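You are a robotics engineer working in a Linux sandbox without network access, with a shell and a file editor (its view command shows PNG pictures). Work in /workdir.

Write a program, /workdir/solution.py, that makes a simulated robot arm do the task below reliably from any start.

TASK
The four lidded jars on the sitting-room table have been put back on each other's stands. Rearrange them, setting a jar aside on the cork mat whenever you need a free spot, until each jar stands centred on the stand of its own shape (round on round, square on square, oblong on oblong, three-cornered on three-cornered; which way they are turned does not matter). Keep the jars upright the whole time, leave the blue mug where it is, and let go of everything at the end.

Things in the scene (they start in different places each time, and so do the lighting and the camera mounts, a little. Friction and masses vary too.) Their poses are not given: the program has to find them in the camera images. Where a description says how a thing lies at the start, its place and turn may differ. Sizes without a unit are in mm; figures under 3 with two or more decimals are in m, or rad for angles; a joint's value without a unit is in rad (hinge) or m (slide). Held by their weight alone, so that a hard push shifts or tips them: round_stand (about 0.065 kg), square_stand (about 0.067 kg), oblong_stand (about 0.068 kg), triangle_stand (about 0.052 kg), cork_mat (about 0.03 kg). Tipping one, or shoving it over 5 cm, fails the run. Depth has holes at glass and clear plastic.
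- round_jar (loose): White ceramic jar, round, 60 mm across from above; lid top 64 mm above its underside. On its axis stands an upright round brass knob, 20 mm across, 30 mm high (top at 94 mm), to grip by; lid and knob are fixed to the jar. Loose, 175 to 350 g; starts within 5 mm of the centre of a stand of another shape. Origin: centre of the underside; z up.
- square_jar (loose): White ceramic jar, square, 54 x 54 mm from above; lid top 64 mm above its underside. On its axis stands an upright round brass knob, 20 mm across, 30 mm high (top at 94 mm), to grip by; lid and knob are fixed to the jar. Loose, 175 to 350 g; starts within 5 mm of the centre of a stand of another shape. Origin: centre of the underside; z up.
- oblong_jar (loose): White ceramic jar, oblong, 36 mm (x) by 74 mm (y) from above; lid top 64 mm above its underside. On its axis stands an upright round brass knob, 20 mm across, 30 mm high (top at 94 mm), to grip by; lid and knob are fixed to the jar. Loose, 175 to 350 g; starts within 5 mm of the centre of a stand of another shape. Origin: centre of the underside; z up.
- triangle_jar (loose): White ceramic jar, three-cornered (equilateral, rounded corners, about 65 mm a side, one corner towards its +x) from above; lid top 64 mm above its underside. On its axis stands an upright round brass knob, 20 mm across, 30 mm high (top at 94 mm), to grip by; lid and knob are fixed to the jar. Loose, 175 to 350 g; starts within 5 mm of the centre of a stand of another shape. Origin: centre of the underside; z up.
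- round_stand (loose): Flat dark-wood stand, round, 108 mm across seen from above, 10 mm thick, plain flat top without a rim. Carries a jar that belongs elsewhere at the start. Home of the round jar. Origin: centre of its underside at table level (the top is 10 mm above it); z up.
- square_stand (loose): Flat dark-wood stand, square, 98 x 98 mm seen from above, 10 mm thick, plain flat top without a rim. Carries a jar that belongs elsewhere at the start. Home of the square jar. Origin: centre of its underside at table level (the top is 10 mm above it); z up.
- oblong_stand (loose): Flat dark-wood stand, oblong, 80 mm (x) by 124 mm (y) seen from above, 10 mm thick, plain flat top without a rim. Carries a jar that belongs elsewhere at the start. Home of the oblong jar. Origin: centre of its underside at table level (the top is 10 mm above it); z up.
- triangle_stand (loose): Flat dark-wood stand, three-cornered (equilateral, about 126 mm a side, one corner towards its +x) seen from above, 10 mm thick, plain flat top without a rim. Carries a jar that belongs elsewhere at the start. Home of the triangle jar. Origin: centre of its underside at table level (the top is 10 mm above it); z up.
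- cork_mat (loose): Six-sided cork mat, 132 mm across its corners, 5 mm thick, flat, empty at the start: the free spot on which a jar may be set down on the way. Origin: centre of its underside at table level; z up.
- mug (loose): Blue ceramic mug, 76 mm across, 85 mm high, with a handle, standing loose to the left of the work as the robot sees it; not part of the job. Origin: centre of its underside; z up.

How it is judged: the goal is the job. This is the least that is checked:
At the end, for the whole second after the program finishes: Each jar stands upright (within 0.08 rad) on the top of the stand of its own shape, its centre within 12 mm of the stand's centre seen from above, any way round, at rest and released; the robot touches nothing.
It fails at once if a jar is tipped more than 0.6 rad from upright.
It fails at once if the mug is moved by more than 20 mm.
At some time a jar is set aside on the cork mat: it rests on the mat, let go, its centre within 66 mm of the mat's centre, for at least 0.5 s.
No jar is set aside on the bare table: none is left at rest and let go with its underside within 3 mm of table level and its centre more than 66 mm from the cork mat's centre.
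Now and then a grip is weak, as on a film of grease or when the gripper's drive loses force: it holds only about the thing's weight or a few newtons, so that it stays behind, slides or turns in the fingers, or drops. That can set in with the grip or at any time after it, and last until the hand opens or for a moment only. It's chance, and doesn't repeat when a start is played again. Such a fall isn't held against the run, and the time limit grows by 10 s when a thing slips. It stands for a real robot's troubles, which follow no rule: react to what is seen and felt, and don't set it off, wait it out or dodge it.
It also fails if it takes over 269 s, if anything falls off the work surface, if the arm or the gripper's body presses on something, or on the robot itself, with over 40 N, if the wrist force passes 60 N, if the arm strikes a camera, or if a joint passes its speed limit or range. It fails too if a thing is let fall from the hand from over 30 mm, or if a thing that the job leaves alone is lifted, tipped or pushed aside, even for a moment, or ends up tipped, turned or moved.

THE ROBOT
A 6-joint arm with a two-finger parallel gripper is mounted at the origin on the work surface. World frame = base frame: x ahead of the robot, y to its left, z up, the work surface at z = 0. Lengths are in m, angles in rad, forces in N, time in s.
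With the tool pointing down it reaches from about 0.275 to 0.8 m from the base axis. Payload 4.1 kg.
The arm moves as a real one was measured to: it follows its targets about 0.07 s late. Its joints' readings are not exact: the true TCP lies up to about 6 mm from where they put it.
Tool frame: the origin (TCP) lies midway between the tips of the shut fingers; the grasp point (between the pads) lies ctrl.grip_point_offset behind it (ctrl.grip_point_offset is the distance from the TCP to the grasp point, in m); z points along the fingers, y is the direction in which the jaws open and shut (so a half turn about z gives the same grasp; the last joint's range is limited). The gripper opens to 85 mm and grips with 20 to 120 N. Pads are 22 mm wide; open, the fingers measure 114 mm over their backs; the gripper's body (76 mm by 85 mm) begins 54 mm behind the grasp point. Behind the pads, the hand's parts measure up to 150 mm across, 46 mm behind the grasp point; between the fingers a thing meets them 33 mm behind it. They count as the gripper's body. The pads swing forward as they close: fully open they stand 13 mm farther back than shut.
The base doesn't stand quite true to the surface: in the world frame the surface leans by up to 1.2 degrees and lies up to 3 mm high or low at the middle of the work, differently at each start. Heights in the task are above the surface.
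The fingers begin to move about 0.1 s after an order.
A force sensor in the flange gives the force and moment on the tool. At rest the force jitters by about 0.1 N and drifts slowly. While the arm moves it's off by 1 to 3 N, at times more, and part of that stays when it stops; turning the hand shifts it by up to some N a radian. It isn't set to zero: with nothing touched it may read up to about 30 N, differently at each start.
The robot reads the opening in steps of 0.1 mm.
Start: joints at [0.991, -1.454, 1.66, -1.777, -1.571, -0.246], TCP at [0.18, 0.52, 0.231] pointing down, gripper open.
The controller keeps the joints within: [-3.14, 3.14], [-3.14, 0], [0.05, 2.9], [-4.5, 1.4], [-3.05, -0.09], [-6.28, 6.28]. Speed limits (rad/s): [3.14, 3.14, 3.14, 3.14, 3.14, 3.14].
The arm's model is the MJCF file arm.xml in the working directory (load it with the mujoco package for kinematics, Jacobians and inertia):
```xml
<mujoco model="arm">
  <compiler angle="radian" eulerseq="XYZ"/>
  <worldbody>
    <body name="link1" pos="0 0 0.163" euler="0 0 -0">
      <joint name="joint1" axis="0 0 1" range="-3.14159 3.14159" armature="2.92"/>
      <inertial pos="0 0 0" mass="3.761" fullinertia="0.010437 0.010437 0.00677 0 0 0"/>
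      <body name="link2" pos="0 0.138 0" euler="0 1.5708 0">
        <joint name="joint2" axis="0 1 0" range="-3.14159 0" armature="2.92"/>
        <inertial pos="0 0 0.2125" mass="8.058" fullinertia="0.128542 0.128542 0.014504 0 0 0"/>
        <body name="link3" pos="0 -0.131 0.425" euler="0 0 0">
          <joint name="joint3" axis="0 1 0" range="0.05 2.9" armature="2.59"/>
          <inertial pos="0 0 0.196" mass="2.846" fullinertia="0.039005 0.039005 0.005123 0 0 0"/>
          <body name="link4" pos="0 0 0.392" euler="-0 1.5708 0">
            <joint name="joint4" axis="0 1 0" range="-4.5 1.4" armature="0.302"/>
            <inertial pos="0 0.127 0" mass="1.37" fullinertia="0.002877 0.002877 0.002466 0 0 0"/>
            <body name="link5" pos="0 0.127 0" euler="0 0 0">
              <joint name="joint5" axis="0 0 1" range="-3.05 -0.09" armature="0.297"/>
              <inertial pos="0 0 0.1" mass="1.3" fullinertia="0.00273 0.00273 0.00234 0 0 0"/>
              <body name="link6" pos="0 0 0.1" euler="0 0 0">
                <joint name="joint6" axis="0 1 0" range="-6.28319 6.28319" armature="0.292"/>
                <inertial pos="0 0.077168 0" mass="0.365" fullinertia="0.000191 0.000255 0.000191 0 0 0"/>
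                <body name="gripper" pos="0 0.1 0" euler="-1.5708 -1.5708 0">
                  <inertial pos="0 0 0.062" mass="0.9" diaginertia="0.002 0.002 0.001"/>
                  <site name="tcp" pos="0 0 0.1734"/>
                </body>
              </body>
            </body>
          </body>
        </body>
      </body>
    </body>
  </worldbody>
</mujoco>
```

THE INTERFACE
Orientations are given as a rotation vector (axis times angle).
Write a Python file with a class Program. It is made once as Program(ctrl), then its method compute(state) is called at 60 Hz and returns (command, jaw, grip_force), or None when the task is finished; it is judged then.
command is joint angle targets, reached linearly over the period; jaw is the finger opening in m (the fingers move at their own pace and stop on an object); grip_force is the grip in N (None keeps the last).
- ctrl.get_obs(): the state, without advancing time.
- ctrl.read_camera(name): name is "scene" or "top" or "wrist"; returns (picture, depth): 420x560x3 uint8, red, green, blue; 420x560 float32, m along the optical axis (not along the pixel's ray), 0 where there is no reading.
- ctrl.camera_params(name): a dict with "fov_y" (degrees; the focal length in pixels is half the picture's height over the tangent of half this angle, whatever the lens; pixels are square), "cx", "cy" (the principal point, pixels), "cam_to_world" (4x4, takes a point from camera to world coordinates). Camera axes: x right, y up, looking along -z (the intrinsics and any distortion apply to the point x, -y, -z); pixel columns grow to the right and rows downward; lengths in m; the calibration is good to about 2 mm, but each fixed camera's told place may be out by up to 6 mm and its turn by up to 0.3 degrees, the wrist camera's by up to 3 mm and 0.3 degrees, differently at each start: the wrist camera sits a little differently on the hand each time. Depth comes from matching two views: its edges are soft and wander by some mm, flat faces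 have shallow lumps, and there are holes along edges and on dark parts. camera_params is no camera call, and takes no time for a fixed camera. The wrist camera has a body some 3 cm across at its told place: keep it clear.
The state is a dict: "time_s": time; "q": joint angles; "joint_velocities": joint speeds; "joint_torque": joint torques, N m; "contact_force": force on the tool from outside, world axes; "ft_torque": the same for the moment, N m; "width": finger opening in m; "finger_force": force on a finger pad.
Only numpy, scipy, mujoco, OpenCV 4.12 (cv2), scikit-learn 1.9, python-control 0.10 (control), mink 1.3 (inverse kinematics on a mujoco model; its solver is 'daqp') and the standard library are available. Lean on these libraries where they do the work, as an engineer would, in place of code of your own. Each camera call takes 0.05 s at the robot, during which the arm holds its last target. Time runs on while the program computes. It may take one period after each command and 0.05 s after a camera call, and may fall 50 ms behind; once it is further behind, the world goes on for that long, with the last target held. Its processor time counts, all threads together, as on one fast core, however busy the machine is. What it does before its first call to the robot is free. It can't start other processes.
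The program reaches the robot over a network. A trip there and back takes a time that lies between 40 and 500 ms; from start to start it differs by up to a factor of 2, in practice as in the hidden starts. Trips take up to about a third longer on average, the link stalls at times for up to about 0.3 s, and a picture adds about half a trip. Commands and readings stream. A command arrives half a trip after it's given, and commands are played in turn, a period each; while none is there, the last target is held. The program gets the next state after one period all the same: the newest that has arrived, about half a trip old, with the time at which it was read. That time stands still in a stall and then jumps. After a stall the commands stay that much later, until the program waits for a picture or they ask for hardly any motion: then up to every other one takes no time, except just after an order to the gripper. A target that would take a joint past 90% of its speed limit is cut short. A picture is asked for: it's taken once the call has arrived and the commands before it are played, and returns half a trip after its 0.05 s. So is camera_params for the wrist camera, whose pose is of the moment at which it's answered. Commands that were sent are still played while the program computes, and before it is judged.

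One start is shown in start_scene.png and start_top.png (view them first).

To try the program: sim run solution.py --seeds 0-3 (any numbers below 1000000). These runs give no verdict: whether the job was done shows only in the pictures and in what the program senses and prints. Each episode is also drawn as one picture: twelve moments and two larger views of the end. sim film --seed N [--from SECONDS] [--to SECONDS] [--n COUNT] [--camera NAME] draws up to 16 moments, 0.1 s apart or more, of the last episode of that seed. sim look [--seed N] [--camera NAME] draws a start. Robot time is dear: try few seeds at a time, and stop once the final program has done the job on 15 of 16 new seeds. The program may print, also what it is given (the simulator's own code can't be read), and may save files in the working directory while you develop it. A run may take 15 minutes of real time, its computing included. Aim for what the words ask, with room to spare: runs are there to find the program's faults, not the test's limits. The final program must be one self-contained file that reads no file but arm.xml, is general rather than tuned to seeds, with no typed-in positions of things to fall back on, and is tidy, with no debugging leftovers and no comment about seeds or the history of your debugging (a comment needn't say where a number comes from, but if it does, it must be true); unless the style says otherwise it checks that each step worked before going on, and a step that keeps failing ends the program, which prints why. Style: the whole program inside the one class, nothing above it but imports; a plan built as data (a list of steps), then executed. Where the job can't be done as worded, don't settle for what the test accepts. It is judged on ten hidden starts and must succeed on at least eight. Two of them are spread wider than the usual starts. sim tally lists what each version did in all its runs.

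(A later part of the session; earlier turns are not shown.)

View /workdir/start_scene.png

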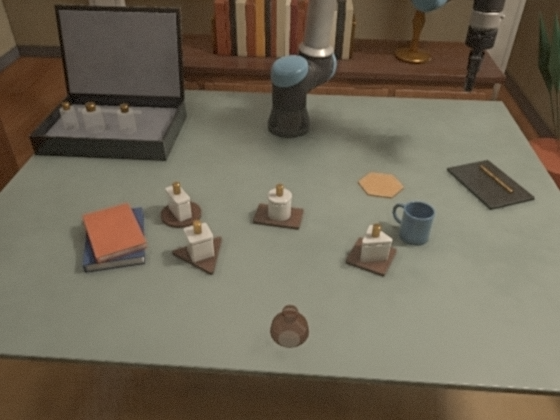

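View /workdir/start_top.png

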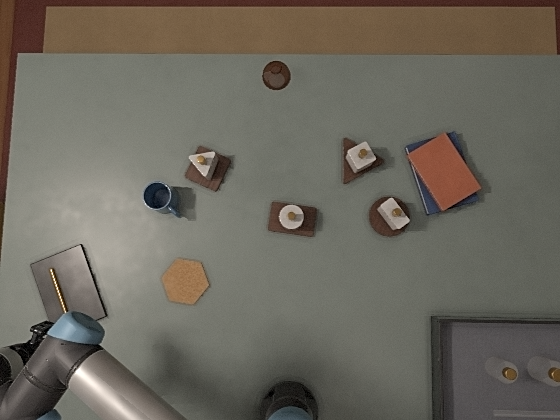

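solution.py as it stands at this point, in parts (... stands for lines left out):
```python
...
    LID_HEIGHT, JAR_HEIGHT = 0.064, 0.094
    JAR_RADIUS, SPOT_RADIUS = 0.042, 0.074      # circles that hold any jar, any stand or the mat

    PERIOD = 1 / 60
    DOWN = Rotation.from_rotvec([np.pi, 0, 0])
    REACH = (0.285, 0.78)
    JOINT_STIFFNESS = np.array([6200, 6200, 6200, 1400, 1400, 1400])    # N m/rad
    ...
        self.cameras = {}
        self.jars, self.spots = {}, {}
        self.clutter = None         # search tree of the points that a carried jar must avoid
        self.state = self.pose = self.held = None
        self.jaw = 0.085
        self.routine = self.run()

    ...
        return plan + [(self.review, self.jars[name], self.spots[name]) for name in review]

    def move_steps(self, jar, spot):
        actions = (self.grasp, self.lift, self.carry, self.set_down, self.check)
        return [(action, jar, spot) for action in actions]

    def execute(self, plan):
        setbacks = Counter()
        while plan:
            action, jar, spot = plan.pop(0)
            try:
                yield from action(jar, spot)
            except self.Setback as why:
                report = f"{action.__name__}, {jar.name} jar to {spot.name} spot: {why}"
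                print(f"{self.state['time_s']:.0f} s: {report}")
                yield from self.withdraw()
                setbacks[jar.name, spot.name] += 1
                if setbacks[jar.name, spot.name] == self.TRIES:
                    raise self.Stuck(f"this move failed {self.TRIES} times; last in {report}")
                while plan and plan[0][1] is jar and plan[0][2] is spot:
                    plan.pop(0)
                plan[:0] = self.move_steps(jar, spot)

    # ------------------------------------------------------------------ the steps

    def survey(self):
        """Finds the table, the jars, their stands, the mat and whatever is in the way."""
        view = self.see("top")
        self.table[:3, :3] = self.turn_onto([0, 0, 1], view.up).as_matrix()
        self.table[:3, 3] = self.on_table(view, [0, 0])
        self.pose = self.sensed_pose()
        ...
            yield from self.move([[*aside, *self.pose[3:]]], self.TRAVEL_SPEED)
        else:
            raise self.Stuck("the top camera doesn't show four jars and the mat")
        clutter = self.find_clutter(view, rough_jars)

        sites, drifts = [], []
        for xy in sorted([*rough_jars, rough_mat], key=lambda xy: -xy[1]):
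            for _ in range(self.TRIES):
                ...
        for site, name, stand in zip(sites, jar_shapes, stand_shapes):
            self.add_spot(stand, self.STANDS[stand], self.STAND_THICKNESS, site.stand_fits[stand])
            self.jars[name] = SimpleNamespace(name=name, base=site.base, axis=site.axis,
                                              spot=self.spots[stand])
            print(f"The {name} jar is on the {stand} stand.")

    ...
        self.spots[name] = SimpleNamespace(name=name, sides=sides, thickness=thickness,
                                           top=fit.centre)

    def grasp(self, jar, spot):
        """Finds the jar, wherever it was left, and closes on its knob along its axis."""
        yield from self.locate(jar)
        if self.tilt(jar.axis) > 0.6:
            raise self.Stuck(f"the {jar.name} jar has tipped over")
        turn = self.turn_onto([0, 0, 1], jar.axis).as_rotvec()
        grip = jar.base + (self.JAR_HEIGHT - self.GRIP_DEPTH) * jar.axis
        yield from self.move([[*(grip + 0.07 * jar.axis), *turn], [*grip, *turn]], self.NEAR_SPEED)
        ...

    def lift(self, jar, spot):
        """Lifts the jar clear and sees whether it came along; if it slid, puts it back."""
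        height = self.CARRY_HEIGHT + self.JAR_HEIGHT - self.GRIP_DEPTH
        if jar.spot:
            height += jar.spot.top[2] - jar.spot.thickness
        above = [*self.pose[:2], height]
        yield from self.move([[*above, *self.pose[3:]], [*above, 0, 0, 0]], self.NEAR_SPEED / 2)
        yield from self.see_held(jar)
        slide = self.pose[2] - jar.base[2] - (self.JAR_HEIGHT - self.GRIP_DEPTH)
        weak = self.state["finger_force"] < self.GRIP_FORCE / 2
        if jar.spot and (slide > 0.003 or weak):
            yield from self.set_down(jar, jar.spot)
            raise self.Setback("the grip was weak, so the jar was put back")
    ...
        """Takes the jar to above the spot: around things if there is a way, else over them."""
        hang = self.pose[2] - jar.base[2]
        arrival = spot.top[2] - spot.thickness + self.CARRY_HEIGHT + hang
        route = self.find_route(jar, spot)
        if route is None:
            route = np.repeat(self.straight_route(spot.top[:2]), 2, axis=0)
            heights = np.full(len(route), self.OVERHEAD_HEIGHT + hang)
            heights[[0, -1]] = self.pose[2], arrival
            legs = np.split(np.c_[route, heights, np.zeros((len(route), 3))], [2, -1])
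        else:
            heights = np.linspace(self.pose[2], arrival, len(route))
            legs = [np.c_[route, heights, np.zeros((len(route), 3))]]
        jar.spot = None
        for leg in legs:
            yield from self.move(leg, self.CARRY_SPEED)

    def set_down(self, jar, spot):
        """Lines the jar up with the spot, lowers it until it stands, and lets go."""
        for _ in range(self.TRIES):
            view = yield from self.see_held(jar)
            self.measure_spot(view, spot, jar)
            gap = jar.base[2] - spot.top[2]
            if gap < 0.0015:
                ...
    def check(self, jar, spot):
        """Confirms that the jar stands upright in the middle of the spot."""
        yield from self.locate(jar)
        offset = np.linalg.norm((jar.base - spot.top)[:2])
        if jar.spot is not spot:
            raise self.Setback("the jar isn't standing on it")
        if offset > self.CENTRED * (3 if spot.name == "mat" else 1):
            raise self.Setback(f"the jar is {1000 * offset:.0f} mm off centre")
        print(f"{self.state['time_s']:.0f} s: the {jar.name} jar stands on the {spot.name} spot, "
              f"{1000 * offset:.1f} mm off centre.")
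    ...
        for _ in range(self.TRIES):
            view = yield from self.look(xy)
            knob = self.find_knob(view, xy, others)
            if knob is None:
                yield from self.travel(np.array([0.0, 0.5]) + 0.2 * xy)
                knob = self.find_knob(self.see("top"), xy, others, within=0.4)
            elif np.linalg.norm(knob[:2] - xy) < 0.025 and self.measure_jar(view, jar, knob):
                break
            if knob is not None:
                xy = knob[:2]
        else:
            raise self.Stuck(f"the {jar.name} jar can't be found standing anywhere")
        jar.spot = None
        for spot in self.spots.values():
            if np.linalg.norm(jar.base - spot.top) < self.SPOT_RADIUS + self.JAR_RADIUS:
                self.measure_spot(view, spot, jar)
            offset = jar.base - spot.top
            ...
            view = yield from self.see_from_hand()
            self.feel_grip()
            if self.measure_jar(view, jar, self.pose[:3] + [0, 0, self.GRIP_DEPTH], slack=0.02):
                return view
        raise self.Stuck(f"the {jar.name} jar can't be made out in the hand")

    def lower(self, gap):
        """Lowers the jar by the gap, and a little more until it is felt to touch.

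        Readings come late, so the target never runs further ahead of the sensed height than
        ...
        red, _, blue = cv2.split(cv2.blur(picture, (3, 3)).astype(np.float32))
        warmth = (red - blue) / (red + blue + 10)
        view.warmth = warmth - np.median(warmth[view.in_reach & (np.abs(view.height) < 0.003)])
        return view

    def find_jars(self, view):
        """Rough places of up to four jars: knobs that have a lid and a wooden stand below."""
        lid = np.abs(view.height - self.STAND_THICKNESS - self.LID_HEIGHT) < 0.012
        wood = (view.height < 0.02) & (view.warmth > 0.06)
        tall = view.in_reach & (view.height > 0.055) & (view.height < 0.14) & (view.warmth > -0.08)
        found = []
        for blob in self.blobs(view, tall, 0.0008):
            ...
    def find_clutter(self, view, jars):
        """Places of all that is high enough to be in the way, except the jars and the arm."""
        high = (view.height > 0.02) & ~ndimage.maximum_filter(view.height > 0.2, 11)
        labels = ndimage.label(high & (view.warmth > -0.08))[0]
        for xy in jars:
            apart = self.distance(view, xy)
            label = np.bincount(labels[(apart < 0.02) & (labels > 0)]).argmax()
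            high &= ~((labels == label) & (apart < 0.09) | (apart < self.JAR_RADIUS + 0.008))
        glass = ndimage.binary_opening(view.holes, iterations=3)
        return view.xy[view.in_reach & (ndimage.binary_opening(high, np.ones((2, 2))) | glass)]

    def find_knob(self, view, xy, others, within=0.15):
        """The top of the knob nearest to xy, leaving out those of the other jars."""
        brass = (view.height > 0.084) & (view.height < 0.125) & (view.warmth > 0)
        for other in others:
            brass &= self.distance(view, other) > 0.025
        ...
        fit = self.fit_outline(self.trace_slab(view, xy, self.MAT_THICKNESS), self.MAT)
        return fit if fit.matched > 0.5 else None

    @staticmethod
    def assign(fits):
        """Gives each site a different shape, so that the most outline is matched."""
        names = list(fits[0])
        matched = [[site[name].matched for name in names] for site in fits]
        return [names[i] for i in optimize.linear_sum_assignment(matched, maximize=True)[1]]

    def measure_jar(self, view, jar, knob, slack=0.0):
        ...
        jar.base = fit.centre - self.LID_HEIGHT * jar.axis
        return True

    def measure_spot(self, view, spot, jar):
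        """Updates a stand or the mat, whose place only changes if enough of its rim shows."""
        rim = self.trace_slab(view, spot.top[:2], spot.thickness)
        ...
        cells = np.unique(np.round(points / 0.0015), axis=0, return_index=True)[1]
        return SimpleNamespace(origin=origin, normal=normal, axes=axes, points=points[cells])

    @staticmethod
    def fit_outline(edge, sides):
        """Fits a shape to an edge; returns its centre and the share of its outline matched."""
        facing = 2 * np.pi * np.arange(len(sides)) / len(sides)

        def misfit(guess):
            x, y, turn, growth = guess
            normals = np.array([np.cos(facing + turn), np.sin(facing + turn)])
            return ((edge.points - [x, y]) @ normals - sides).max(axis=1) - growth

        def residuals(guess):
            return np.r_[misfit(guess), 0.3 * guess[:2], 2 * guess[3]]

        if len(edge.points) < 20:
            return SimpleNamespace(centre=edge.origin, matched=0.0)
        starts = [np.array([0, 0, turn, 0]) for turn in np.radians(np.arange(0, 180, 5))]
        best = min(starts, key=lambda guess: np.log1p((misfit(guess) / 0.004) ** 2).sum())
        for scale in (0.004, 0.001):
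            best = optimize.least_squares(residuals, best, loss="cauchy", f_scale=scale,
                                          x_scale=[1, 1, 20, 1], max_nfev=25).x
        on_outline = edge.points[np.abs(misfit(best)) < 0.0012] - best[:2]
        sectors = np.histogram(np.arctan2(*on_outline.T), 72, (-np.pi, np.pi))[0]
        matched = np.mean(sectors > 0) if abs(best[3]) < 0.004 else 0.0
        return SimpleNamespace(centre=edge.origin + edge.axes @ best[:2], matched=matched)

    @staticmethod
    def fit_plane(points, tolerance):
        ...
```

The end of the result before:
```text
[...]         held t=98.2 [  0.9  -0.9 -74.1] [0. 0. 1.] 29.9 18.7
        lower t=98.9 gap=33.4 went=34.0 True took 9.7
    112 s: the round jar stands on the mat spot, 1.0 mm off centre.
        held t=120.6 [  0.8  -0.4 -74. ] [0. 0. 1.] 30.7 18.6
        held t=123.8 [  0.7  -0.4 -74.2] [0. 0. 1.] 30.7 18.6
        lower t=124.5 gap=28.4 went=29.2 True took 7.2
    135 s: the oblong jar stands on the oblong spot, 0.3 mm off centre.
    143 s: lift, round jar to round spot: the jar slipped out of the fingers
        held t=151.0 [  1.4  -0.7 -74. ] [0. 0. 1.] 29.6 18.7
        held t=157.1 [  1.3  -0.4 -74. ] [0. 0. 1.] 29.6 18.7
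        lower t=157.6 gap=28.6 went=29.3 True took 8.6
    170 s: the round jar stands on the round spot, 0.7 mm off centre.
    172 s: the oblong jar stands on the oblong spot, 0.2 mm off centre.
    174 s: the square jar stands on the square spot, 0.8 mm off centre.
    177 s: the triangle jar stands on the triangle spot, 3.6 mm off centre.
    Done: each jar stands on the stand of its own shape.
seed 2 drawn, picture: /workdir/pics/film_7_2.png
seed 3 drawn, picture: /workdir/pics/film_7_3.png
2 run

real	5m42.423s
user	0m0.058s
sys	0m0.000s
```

View /workdir/pics/film_7_3.png

```bash
cd /workdir; cat > rp.py <<'E'
import pickle,glob,numpy as np,importlib,sys
from solution import Program
from types import SimpleNamespace as N
np.set_printoptions(precision=4,suppress=True,linewidth=160)
class C:
    def __init__(s,d): s.d=d
    def load(s,k): s.p=pickle.load(open(f'{s.d}/{k:03d}.pk','rb')); return s.p
    def read_camera(s,n): return s.p[1],s.p[2]
    def camera_params(s,n): return pickle.load(open(f'{s.d}/{n}.cam','rb'))
    def get_obs(s): return s.p[3]
class Run:
    def __init__(s,d):
        s.c=C(d);s.P=Program(s.c);s.n=len(glob.glob(d+'/[0-9]*.pk'));s.d=d
        s.view(1)
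        for k in range(2,9):
            if s.c.load(k)[0]=='wrist': s.view(k);break
    def view(s,k):
        p=s.c.load(k);s.P.table=p[5];s.P.pose=p[4];return s.P.see(p[0])
    def at(s,t):
        return min(range(1,s.n+1),key=lambda k:abs(s.c.load(k)[3]['time_s']-t))
    def log(s):
        L=[];f=open(s.d+'/log.pk','rb')
        try:
            while 1:L.append(pickle.load(f))
        except EOFError: return L
E
cat > v4.py <<'E'
from rp import *
import matplotlib; matplotlib.use('Agg'); import matplotlib.pyplot as plt
R=Run('data/r1799218059.832');P=R.P
fig,ax=plt.subplots(2,4,figsize=(20,10))
for i,t in enumerate((47.1,49.8)):
    k=R.at(t);v=R.view(k);ax[i,0].imshow(R.c.p[1]);l=P.trace_lid(v,P.pose[:3]+[0,0,.021],.02);ax[i,1].plot(*l.points.T,'.');ax[i,1].axis('equal');ax[i,1].grid()
    print(l.origin-P.pose[:3],l.normal,P.fit_outline(l,P.LIDS['triangle']).centre-P.pose[:3])
    ax[i,2].imshow(v.height,vmin=.08,vmax=.14,cmap='turbo')
for i,d in enumerate(sorted(glob.glob('data/r*'))):
  for f in sorted(glob.glob(d+'/*.rt')):
    r,K,J,S,n=pickle.load(open(f,'rb'));a=ax[i,3];a.plot(*K.T,'k.',ms=1);a.plot(*r.T);a.axis('equal')
    for s in S.values():a.add_patch(plt.Circle(s.top[:2],.06,fill=False))
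plt.tight_layout();plt.savefig('m.png',dpi=85)
E
OMP_NUM_THREADS=1 python v4.py
```

View /workdir/m.png

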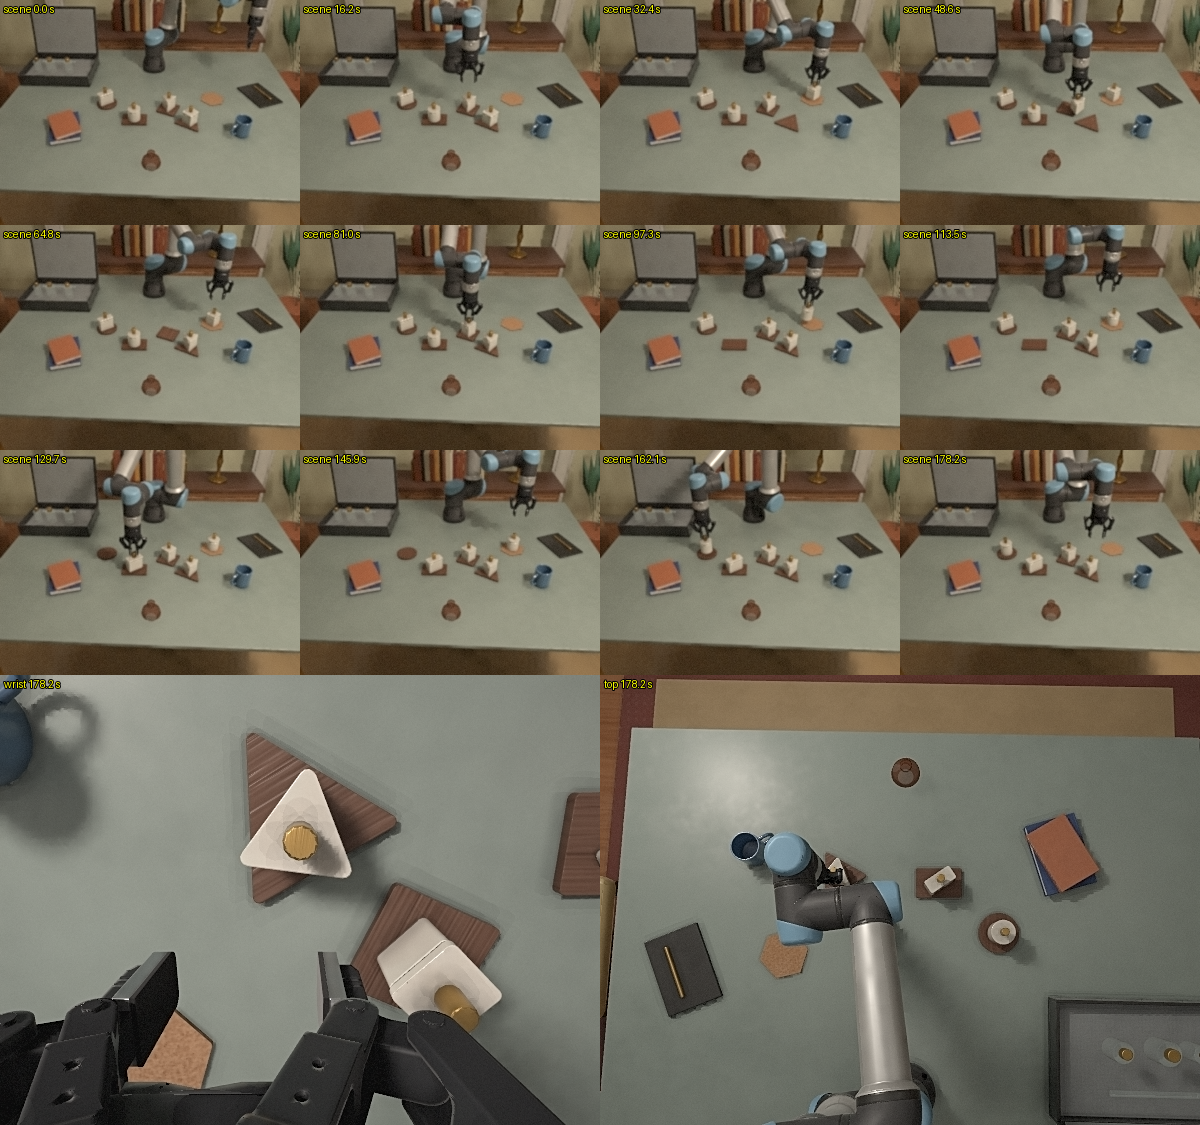

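```text
[ 0.0002  0.0003 -0.0101] [-0.0052 -0.0108  0.9999] [ 0.0018 -0.0008 -0.0101]
[ 0.0003  0.0003 -0.0103] [-0.009  -0.0081  0.9999] [ 0.0042 -0.0012 -0.0103]
```

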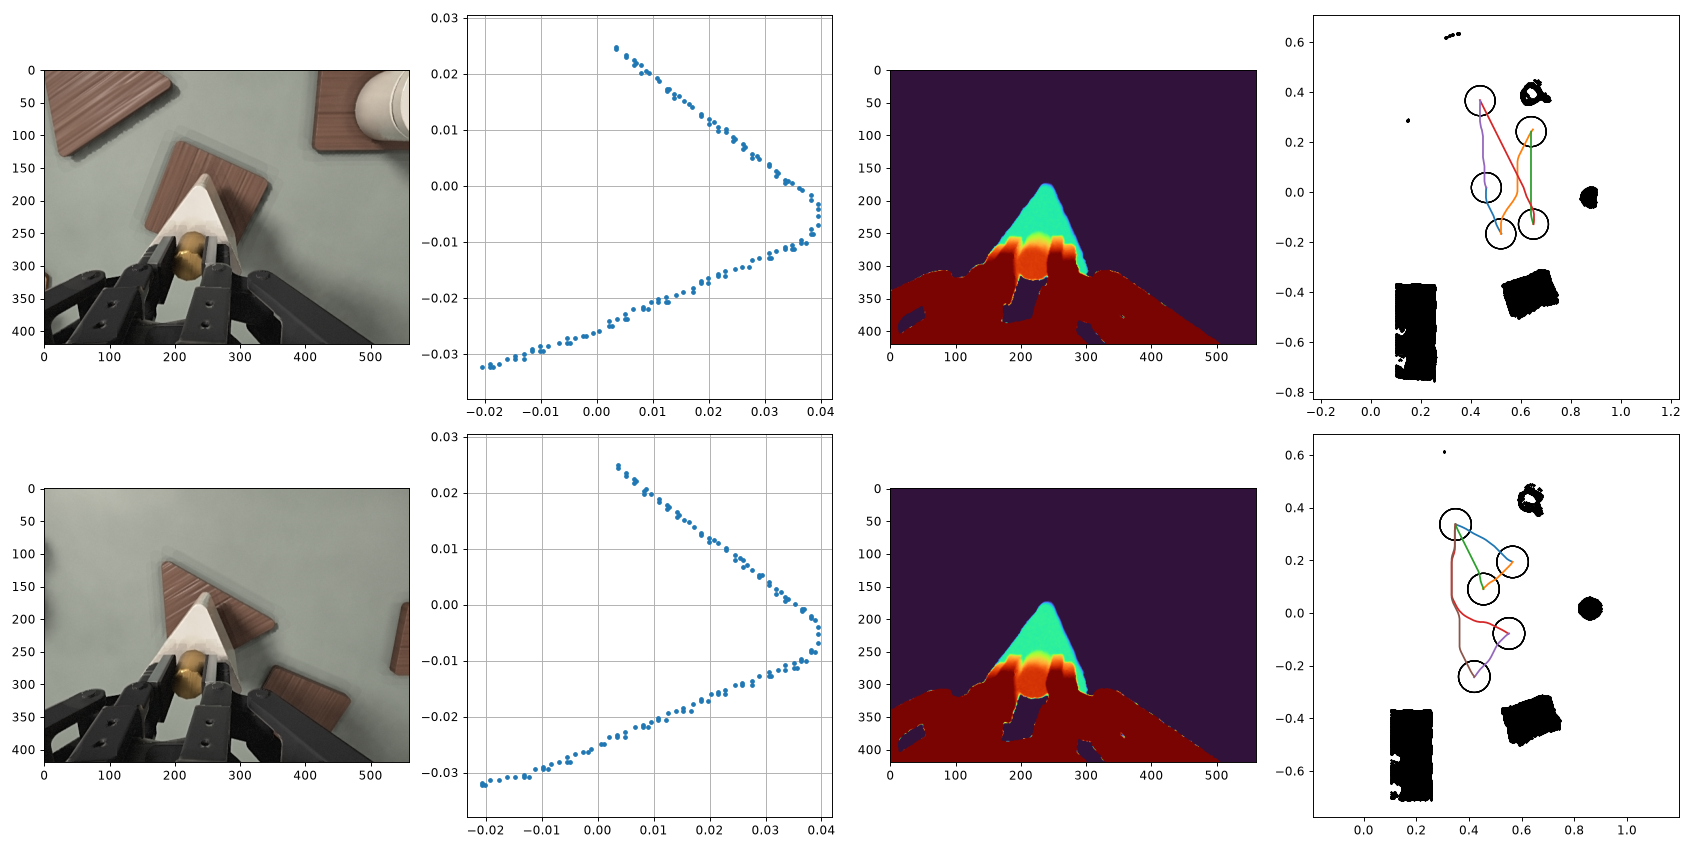

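```bash
cd /workdir; python - <<'E'
s=open('solution.py').read()
def rep(a,b):
    global s
    assert s.count(a)==1,a
    s=s.replace(a,b)
# outline fit without a free size
rep('''            x, y, turn, growth = guess
''','''            x, y, turn = guess
''')
rep(".max(axis=1) - growth",".max(axis=1)")
rep("np.r_[misfit(guess), 0.3 * guess[:2], 2 * guess[3]]","np.r_[misfit(guess), 0.3 * guess[:2]]")
rep("[np.array([0, 0, turn, 0]) for","[np.array([0, 0, turn]) for")
rep("x_scale=[1, 1, 20, 1]","x_scale=[1, 1, 20]")
rep("np.abs(misfit(best)) < 0.0012","np.abs(misfit(best)) < 0.0015")
rep('''        matched = np.mean(sectors > 0) if abs(best[3]) < 0.004 else 0.0
        return SimpleNamespace(centre=edge.origin + edge.axes @ best[:2], matched=matched)
''','''        return SimpleNamespace(centre=edge.origin + edge.axes @ best[:2], matched=np.mean(sectors > 0))
''')
# executor
rep('''        actions = (self.grasp, self.lift, self.carry, self.set_down, self.check)
''','''        actions = (self.find, self.grasp, self.lift, self.carry, self.set_down, self.check)
''')
a=s.index("    def execute(");b=s.index("    # ------------------------------------------------------------------ the steps")
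s=s[:a]+'''    def execute(self, plan):
        """Runs the steps. A setback starts the move again; a true result ends it early."""
        setbacks = Counter()
        while plan:
            action, jar, spot = plan.pop(0)
            instead = None
            try:
                if (yield from action(jar, spot)):
                    instead = []
            except self.Setback as why:
                report = f"{action.__name__}, {jar.name} jar to {spot.name} spot: {why}"
                print(f"{self.state['time_s']:.0f} s: setback in {report}.")
                yield from self.withdraw()
                setbacks[jar.name, spot.name] += 1
                if setbacks[jar.name, spot.name] == self.TRIES:
                    raise self.Stuck(f"a move failed {self.TRIES} times, last in {report}")
                instead = self.move_steps(jar, spot)
            if instead is not None:
                while plan and plan[0][1] is jar and plan[0][2] is spot:
                    plan.pop(0)
                plan[:0] = instead

'''+s[b:]
rep('''    def grasp(self, jar, spot):
        """Finds the jar, wherever it was left, and closes on its knob along its axis."""
        yield from self.locate(jar)
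        if self.tilt(jar.axis) > 0.6:
            raise self.Stuck(f"the {jar.name} jar has tipped over")
''','''    def find(self, jar, spot):
        """Measures the jar, wherever it was left; true if it already stands where it should."""
        yield from self.locate(jar)
        if self.tilt(jar.axis) > 0.6:
            raise self.Stuck(f"the {jar.name} jar has tipped over")
        return jar.spot is spot and self.off_centre(jar) < self.CENTRED

    def grasp(self, jar, spot):
        """Comes down along the jar's axis and closes on the knob."""
''')
rep('''        height = self.CARRY_HEIGHT + self.JAR_HEIGHT - self.GRIP_DEPTH
        if jar.spot:
            height += jar.spot.top[2] - jar.spot.thickness
        above = [*self.pose[:2], height]
''','''        hang = self.JAR_HEIGHT - self.GRIP_DEPTH
        above = [*self.pose[:2], jar.table_height + self.CARRY_HEIGHT + hang]
''')
rep("slide = self.pose[2] - jar.base[2] - (self.JAR_HEIGHT - self.GRIP_DEPTH)","slide = self.pose[2] - jar.base[2] - hang")
rep("(slide > 0.003 or weak)","(slide > 0.004 or weak)")
a=s.index("        route = self.find_route(jar, spot)\n");b=s.index("    def set_down(")
s=s[:a]+'''        route = self.find_route(jar, spot)
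        jar.spot = None
        if route is not None:
            heights = np.linspace(self.pose[2], arrival, len(route))
            legs = [[[*xy, height, 0, 0, 0] for xy, height in zip(route, heights)]]
        else:
            over = [[*xy, self.OVERHEAD_HEIGHT + hang, 0, 0, 0]
                    for xy in self.straight_route(spot.top[:2])]
            legs = [over[:1], over, [[*spot.top[:2], arrival, 0, 0, 0]]]
        for leg in legs:
            yield from self.move(leg, self.CARRY_SPEED)

'''+s[b:]
rep('''        offset = np.linalg.norm((jar.base - spot.top)[:2])
        if jar.spot is not spot:
            raise self.Setback("the jar isn't standing on it")
''','''        if jar.spot is not spot:
            raise self.Setback("the jar isn't standing on it")
        offset = self.off_centre(jar)
''')
rep('''            if knob is None:
                yield from self.travel(np.array([0.0, 0.5]) + 0.2 * xy)
                knob = self.find_knob(self.see("top"), xy, others, within=0.4)
            elif np.linalg.norm(knob[:2] - xy) < 0.025 and self.measure_jar(view, jar, knob):
                break
            if knob is not None:
                xy = knob[:2]
        else:
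            raise self.Stuck(f"the {jar.name} jar can't be found standing anywhere")
        jar.spot = None
''','''            if knob is None:
                yield from self.travel(self.parking)
                xy = self.find_stray(self.see("top"), others, default=xy)
            elif np.linalg.norm(knob[:2] - xy) < 0.025 and self.measure_jar(view, jar, knob):
                break
            else:
                xy = knob[:2]
        else:
            raise self.Stuck(f"the {jar.name} jar can't be found standing anywhere")
        jar.spot, jar.table_height = None, self.on_table(view, jar.base[:2])[2]
''')
rep("self.measure_spot(view, spot, jar)\n            offset","self.measure_spot(view, spot)\n            offset")
rep("self.measure_spot(view, spot, jar)","self.measure_spot(view, spot)")
rep("def measure_spot(self, view, spot, jar)","def measure_spot(self, view, spot)")
rep('''        clutter = self.find_clutter(view, rough_jars)
''','''        clutter = self.find_clutter(view, rough_jars)
        self.parking = self.pose[:2]
''')
rep('''        self.state = self.pose = self.held = None
''','''        self.parking = None         # where the hand leaves the top camera's view clear
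        self.state = self.pose = self.held = None
''')
rep("""                                              spot=self.spots[stand])""","""                                              spot=self.spots[stand], table_height=0.0)""")
rep('''                return view
        raise self.Stuck(f"the {jar.name} jar can't be made out in the hand")
''','''                return view
        if self.state["finger_force"] < self.GRIP_FORCE / 2:
            raise self.Setback("the jar is no longer in the hand")
        raise self.Stuck(f"the {jar.name} jar can't be made out in the hand")
''')
rep("np.bincount(labels[(apart < 0.02) & (labels > 0)]).argmax()","np.bincount(labels[(apart < 0.02) & (labels > 0)], minlength=1).argmax()")
rep('''    def find_knob(self, view, xy, others, within=0.15):''','''    def find_stray(self, view, others, default):
        """Rough place of a lost jar: what is high, but neither clutter nor another jar."""
        high = view.in_reach & (view.height > 0.04) & ~ndimage.maximum_filter(view.height > 0.15, 11)
        for other in others:
            high &= self.distance(view, other) > self.JAR_RADIUS + 0.025
        high[high] = self.clutter.query(view.xy[high])[0] > 0.02
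        blob = max(self.blobs(view, high, 0.001), key=np.sum, default=None)
        return default if blob is None else view.xy[blob].mean(axis=0)

    def find_knob(self, view, xy, others, within=0.15):''')
rep("(view.height > 0.084) & (view.height < 0.125) & (view.warmth > 0)","(view.height > 0.088) & (view.height < 0.125) & (view.warmth > self.BLUE)")
s=s.replace("view.warmth > -0.08","view.warmth > self.BLUE")
rep('''
    PERIOD = 1 / 60''','''    BLUE = -0.08                                # warmth of colour below which a thing is blue

    PERIOD = 1 / 60''')
rep('''    @staticmethod
    def tilt(axis):''','''    @staticmethod
    def off_centre(jar):
        return np.linalg.norm((jar.base - jar.spot.top)[:2])

    @staticmethod
    def tilt(axis):''')
open('solution.py','w').write(s)
E
cat > v5.py <<'E'
from rp import *
R=Run('data/r1799218059.832');P=R.P
for t in (47.1,49.8):
    k=R.at(t);v=R.view(k);l=P.trace_lid(v,P.pose[:3]+[0,0,.021],.02);f=P.fit_outline(l,P.LIDS['triangle']);print(f.centre-P.pose[:3],f.matched)
for d in sorted(glob.glob('data/r*')):
    R=Run(d);P=R.P;v=R.view(2);J=P.find_jars(v);M=P.find_mat(v,J)
    print([round(np.percentile(v.height[(P.distance(v,j)<.04)&(v.height>.055)],98),3) for j in J])
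    for i,xy in enumerate(sorted(J+[M],key=lambda p:-p[1])):
        v=R.view(3+i)
        if xy is M: print(P.inspect_mat(v,xy).matched);continue
        s=P.inspect_site(v,xy);print(np.array([f.matched for f in s.lid_fits.values()]),np.array([f.matched for f in s.stand_fits.values()]))
E
OMP_NUM_THREADS=1 python v5.py
cat > fault.py <<'E'

Logged = Program
class Program(Logged):
    """Recovery drill: one jar left leaning on a stand's edge, one whose place is forgotten, one carried overhead."""
    nmove=0
    def carry(s,jar,spot):
        s.nmove+=1
        if s.nmove in (2,4):
            # put it down overhanging the rim of the stand it came from
            src=jar.spot; d=spot.top[:2]-src.top[:2]; d/=np.linalg.norm(d)
            v=yield from s.see_held(jar)
            t=np.arange(0,.09,.001); h=[np.median(v.height[(s.distance(v,src.top[:2]+[x,0])<.003)]) for x in t]
            edge=t[[i for i,x in enumerate(h) if x>.007 and x<.013][-1]] if any(.007<x<.013 for x in h) else .045
            print('   drill edge',edge)
            yield from s.move([[src.top[0]+edge+.003,src.top[1],*s.pose[2:]]],.1)
            yield from s.lower(jar.base[2]-src.top[2])
            s.held.base=s.pose[:3]*[1,1,0]+([0,0,0] if s.nmove==2 else [0,-.22*np.sign(s.pose[1]),0])
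            raise s.Setback('drill')
        yield from Logged.carry(s,jar,spot)
    def find_route(s,j,sp):
        return None if s.nmove==1 else Logged.find_route(s,j,sp)
    def grasp(s,j,sp):
        print('   grasp',j.base.round(3),j.axis.round(2),j.spot and j.spot.name)
        yield from Logged.grasp(s,j,sp)
E
cat solution.py devtail.py fault.py > drill.py; time sim run drill.py --seeds 4-5
```

```text
[ 0.0019 -0.0009 -0.0101] 0.5833333333333334
[ 0.002  -0.0009 -0.0103] 0.5972222222222222
[np.float64(0.104), np.float64(0.1), np.float64(0.101), np.float64(0.102)]
[0.2083 0.4306 0.4722 1.    ] [0.8889 0.4167 0.2222 0.1528]
[0.2917 0.1806 1.     0.4444] [0.2917 0.8333 0.4583 0.3611]
1.0
[0.4444 1.     0.2361 0.4583] [0.2361 0.3472 0.3472 0.7222]
[1.     0.4861 0.2083 0.1806] [0.2222 0.1528 0.8194 0.375 ]
[np.float64(0.104), np.float64(0.1), np.float64(0.101), np.float64(0.1)]
1.0
[0.4861 1.     0.1944 0.4444] [0.1806 0.3889 0.375  0.6389]
[0.1667 0.4167 0.4583 1.    ] [0.3333 0.9444 0.5    0.3472]
[1.     0.4722 0.25   0.2361] [0.1944 0.1944 0.8056 0.3889]
[0.25   0.2361 0.9861 0.4306] [0.7778 0.3611 0.2639 0.1806]
seed 4: ran (215.59 s, 4.12 s of it while the program computed)
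  peaks (forces smoothed over 0.04 s; joint_speed as a share of its limit): {'wrist_N': 5.02, 'joint_speed': 0.27}
  printed:
    data/r1799218580.815
    The oblong jar is on the round stand.
    The triangle jar is on the square stand.
    The square jar is on the triangle stand.
    The round jar is on the oblong stand.
       grasp [0.531 0.35  0.012] [0. 0. 1.] round
        held t=20.9 [  2.   -0.8 -73.9] [0. 0. 1.] 30.0 18.8
        held t=28.0 [  2.   -0.8 -73.9] [0. 0. 1.] 29.9 18.8
        lower t=28.8 gap=33.6 went=34.3 True took 6.3
    38 s: the oblong jar stands on the mat spot, 1.9 mm off centre.
       grasp [ 0.456 -0.173  0.013] [0. 0. 1.] oblong
        held t=45.1 [  1.9  -0.7 -74.1] [0. 0. 1.] 30.2 18.8
        held t=46.0 [  1.9  -0.7 -74.1] [0. 0. 1.] 30.2 18.8
       drill edge 0.04
        lower t=47.3 gap=26.9 went=28.1 True took 7.1
    54 s: setback in carry, round jar to round spot: drill.
       grasp [ 0.511 -0.174  0.01 ] [ 0.23 -0.01  0.97] None
    63 s: setback in lift, round jar to round spot: the jar slipped out of the fingers.
       grasp [ 0.514 -0.172  0.009] [ 0.21 -0.    0.98] None
        held t=72.9 [  1.3  -0.6 -74.7] [0. 0. 1.] 30.2 18.8
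        held t=80.8 [  1.3  -0.7 -74.8] [0. 0. 1.] 30.2 18.8
        lower t=81.5 gap=28.2 went=28.8 True took 5.8
    91 s: the round jar stands on the round spot, 2.0 mm off centre.
       grasp [ 0.645 -0.113  0.008] [0. 0. 1.] mat
    97 s: setback in lift, oblong jar to oblong spot: the jar slipped out of the fingers.
       grasp [ 0.645 -0.113  0.008] [0. 0. 1.] mat
        held t=105.3 [  1.6  -0.8 -74.1] [0. 0. 1.] 30.3 18.8
        held t=106.2 [  1.7  -1.  -74.1] [0. 0. 1.] 30.3 18.8
       drill edge 0.045
        lower t=107.5 gap=31.9 went=33.1 True took 6.8
    114 s: setback in carry, oblong jar to oblong spot: drill.
       grasp [ 0.695 -0.114  0.009] [0. 0. 1.] None
        held t=129.8 [  1.5  -0.9 -74.1] [0. 0. 1.] 30.8 18.8
        held t=133.9 [  1.6  -0.8 -73.9] [0. 0. 1.] 30.8 18.8
        lower t=134.6 gap=28.3 went=29.0 True took 7.0
    145 s: the oblong jar stands on the oblong spot, 1.5 mm off centre.
       grasp [0.615 0.105 0.013] [0. 0. 1.] square
        held t=151.9 [  1.8  -0.8 -74.2] [0. 0. 1.] 29.9 18.8
        held t=155.0 [  1.9  -0.6 -74.2] [0. 0. 1.] 29.9 18.8
        lower t=155.7 gap=33.3 went=34.1 True took 5.9
    165 s: the triangle jar stands on the mat spot, 2.0 mm off centre.
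       grasp [ 0.472 -0.001  0.013] [0. 0. 1.] triangle
        held t=171.8 [  2.1  -0.7 -74. ] [0. 0. 1.] 29.8 18.8
        held t=174.7 [  2.1  -0.9 -74.1] [0. 0. 1.] 29.7 18.8
        lower t=175.4 gap=28.5 went=29.1 True took 5.8
    185 s: the square jar stands on the square spot, 1.5 mm off centre.
       grasp [ 0.645 -0.113  0.008] [0. 0. 1.] mat
        held t=191.5 [  1.9  -0.7 -74.1] [0. 0. 1.] 30.2 18.8
        held t=194.5 [  1.8  -0.7 -73.9] [0. 0. 1.] 30.2 18.8
        lower t=195.2 gap=28.8 went=29.5 True took 7.3
    206 s: the triangle jar stands on the triangle spot, 1.9 mm off centre.
    208 s: the oblong jar stands on the oblong spot, 1.5 mm off centre.
    210 s: the triangle jar stands on the triangle spot, 1.8 mm off centre.
    212 s: the square jar stands on the square spot, 1.5 mm off centre.
    214 s: the round jar stands on the round spot, 2.1 mm off centre.
    Done: each jar stands on the stand of its own shape.
seed 5: ran (100.24 s, 1.84 s of it while the program computed)
  peaks (forces smoothed over 0.04 s; joint_speed as a share of its limit): {'wrist_N': 17.16, 'joint_speed': 0.3}
  printed:
    data/r1799218581.127
    The oblong jar is on the square stand.
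    The round jar is on the triangle stand.
    The square jar is on the oblong stand.
    The triangle jar is on the round stand.
       grasp [0.617 0.256 0.018] [0. 0. 1.] triangle
    21 s: setback in lift, round jar to mat spot: the jar slipped out of the fingers.
       grasp [0.617 0.252 0.018] [0. 0. 1.] triangle
        held t=28.9 [  1.6  -1.4 -73.3] [0. 0. 1.] 30.7 18.8
        held t=36.4 [  1.6  -1.2 -73.1] [0. 0. 1.] 30.7 18.8
        lower t=37.1 gap=33.5 went=33.4 True took 8.0
    48 s: the round jar stands on the mat spot, 1.6 mm off centre.
       grasp [ 0.614 -0.084  0.018] [0. 0. 1.] round
        held t=55.5 [  1.7  -1.5 -73.3] [0. 0. 1.] 31.4 18.8
        held t=56.4 [  1.7  -1.6 -73.2] [0. 0. 1.] 31.4 18.8
       drill edge 0.053
        lower t=57.9 gap=27.8 went=27.7 True took 5.4
    63 s: setback in carry, triangle jar to triangle spot: drill.
    Stopped: the triangle jar can't be found standing anywhere.
seed 4 drawn, picture: /workdir/pics/film_9_4.png
seed 5 drawn, picture: /workdir/pics/film_9_5.png
2 run

real	7m48.070s
user	0m0.033s
sys	0m0.012s
```

View /workdir/pics/film_9_5.png

```bash
cd /workdir; sim film --seed 5 --from 62 --to 66 --n 12 --camera wrist; sim film --seed 4 --from 58 --to 66 --n 16 --camera wrist
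```

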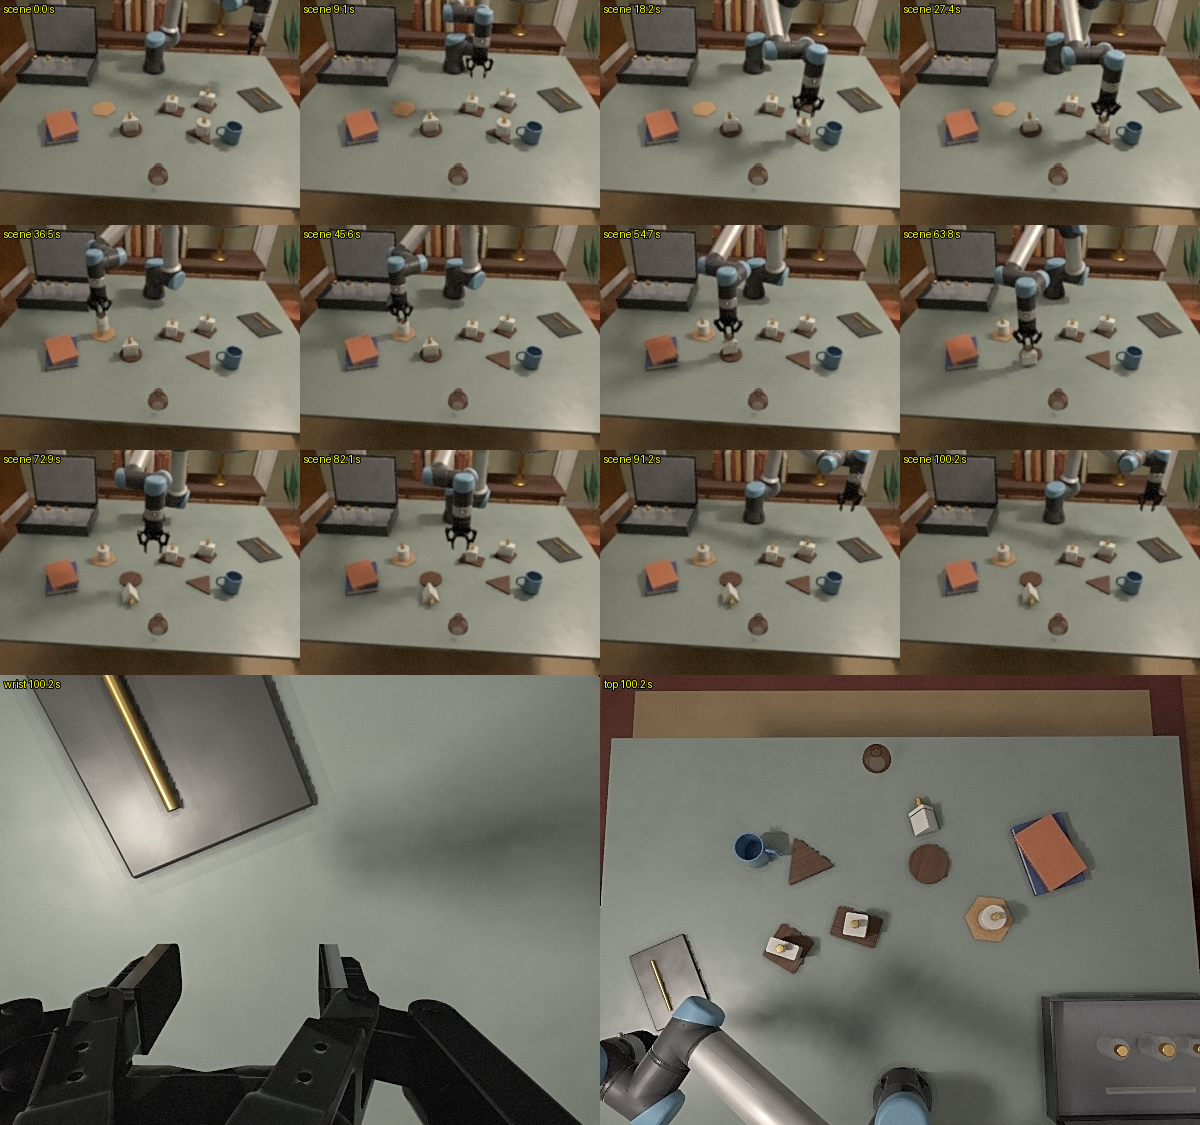

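```text
picture: /workdir/pics/part_1_5.png
picture: /workdir/pics/part_2_4.png
```

View /workdir/pics/part_2_4.png

```bash
cd /workdir; cat > v6.py <<'E'
from rp import *
import matplotlib; matplotlib.use('Agg'); import matplotlib.pyplot as plt
ev=[(a.split(':')[0],float(a.split(':')[1])) for a in sys.argv[1:]]
fig,ax=plt.subplots(4,len(ev),figsize=(20,12),squeeze=False)
for i,(d,t0) in enumerate(ev):
    R=Run('data/r'+d);P=R.P;L=[l for l in R.log() if t0-4<l[0]['time_s']<t0+1.5];t=[l[0]['time_s'] for l in L];z=[]
    for l in L: P.state=l[0];P.table=l[3];z.append(P.sensed_pose()[:3])
    z=np.array(z);ax[0,i].plot(t,z-z[0]);ax[1,i].plot(t,[l[0]['width'] for l in L]);ax[2,i].plot(t,[l[0]['finger_force'] for l in L]);ax[3,i].plot(t,[l[0]['contact_force']-L[0][0]['contact_force'] for l in L])
for a in ax.ravel():a.grid()
plt.tight_layout();plt.savefig('m.png',dpi=85)
E
OMP_NUM_THREADS=1 python v6.py 1799218059.832:143 1799218580.815:63 1799218580.815:97 1799218581.127:21 1799218581.127:28
```

View /workdir/m.png

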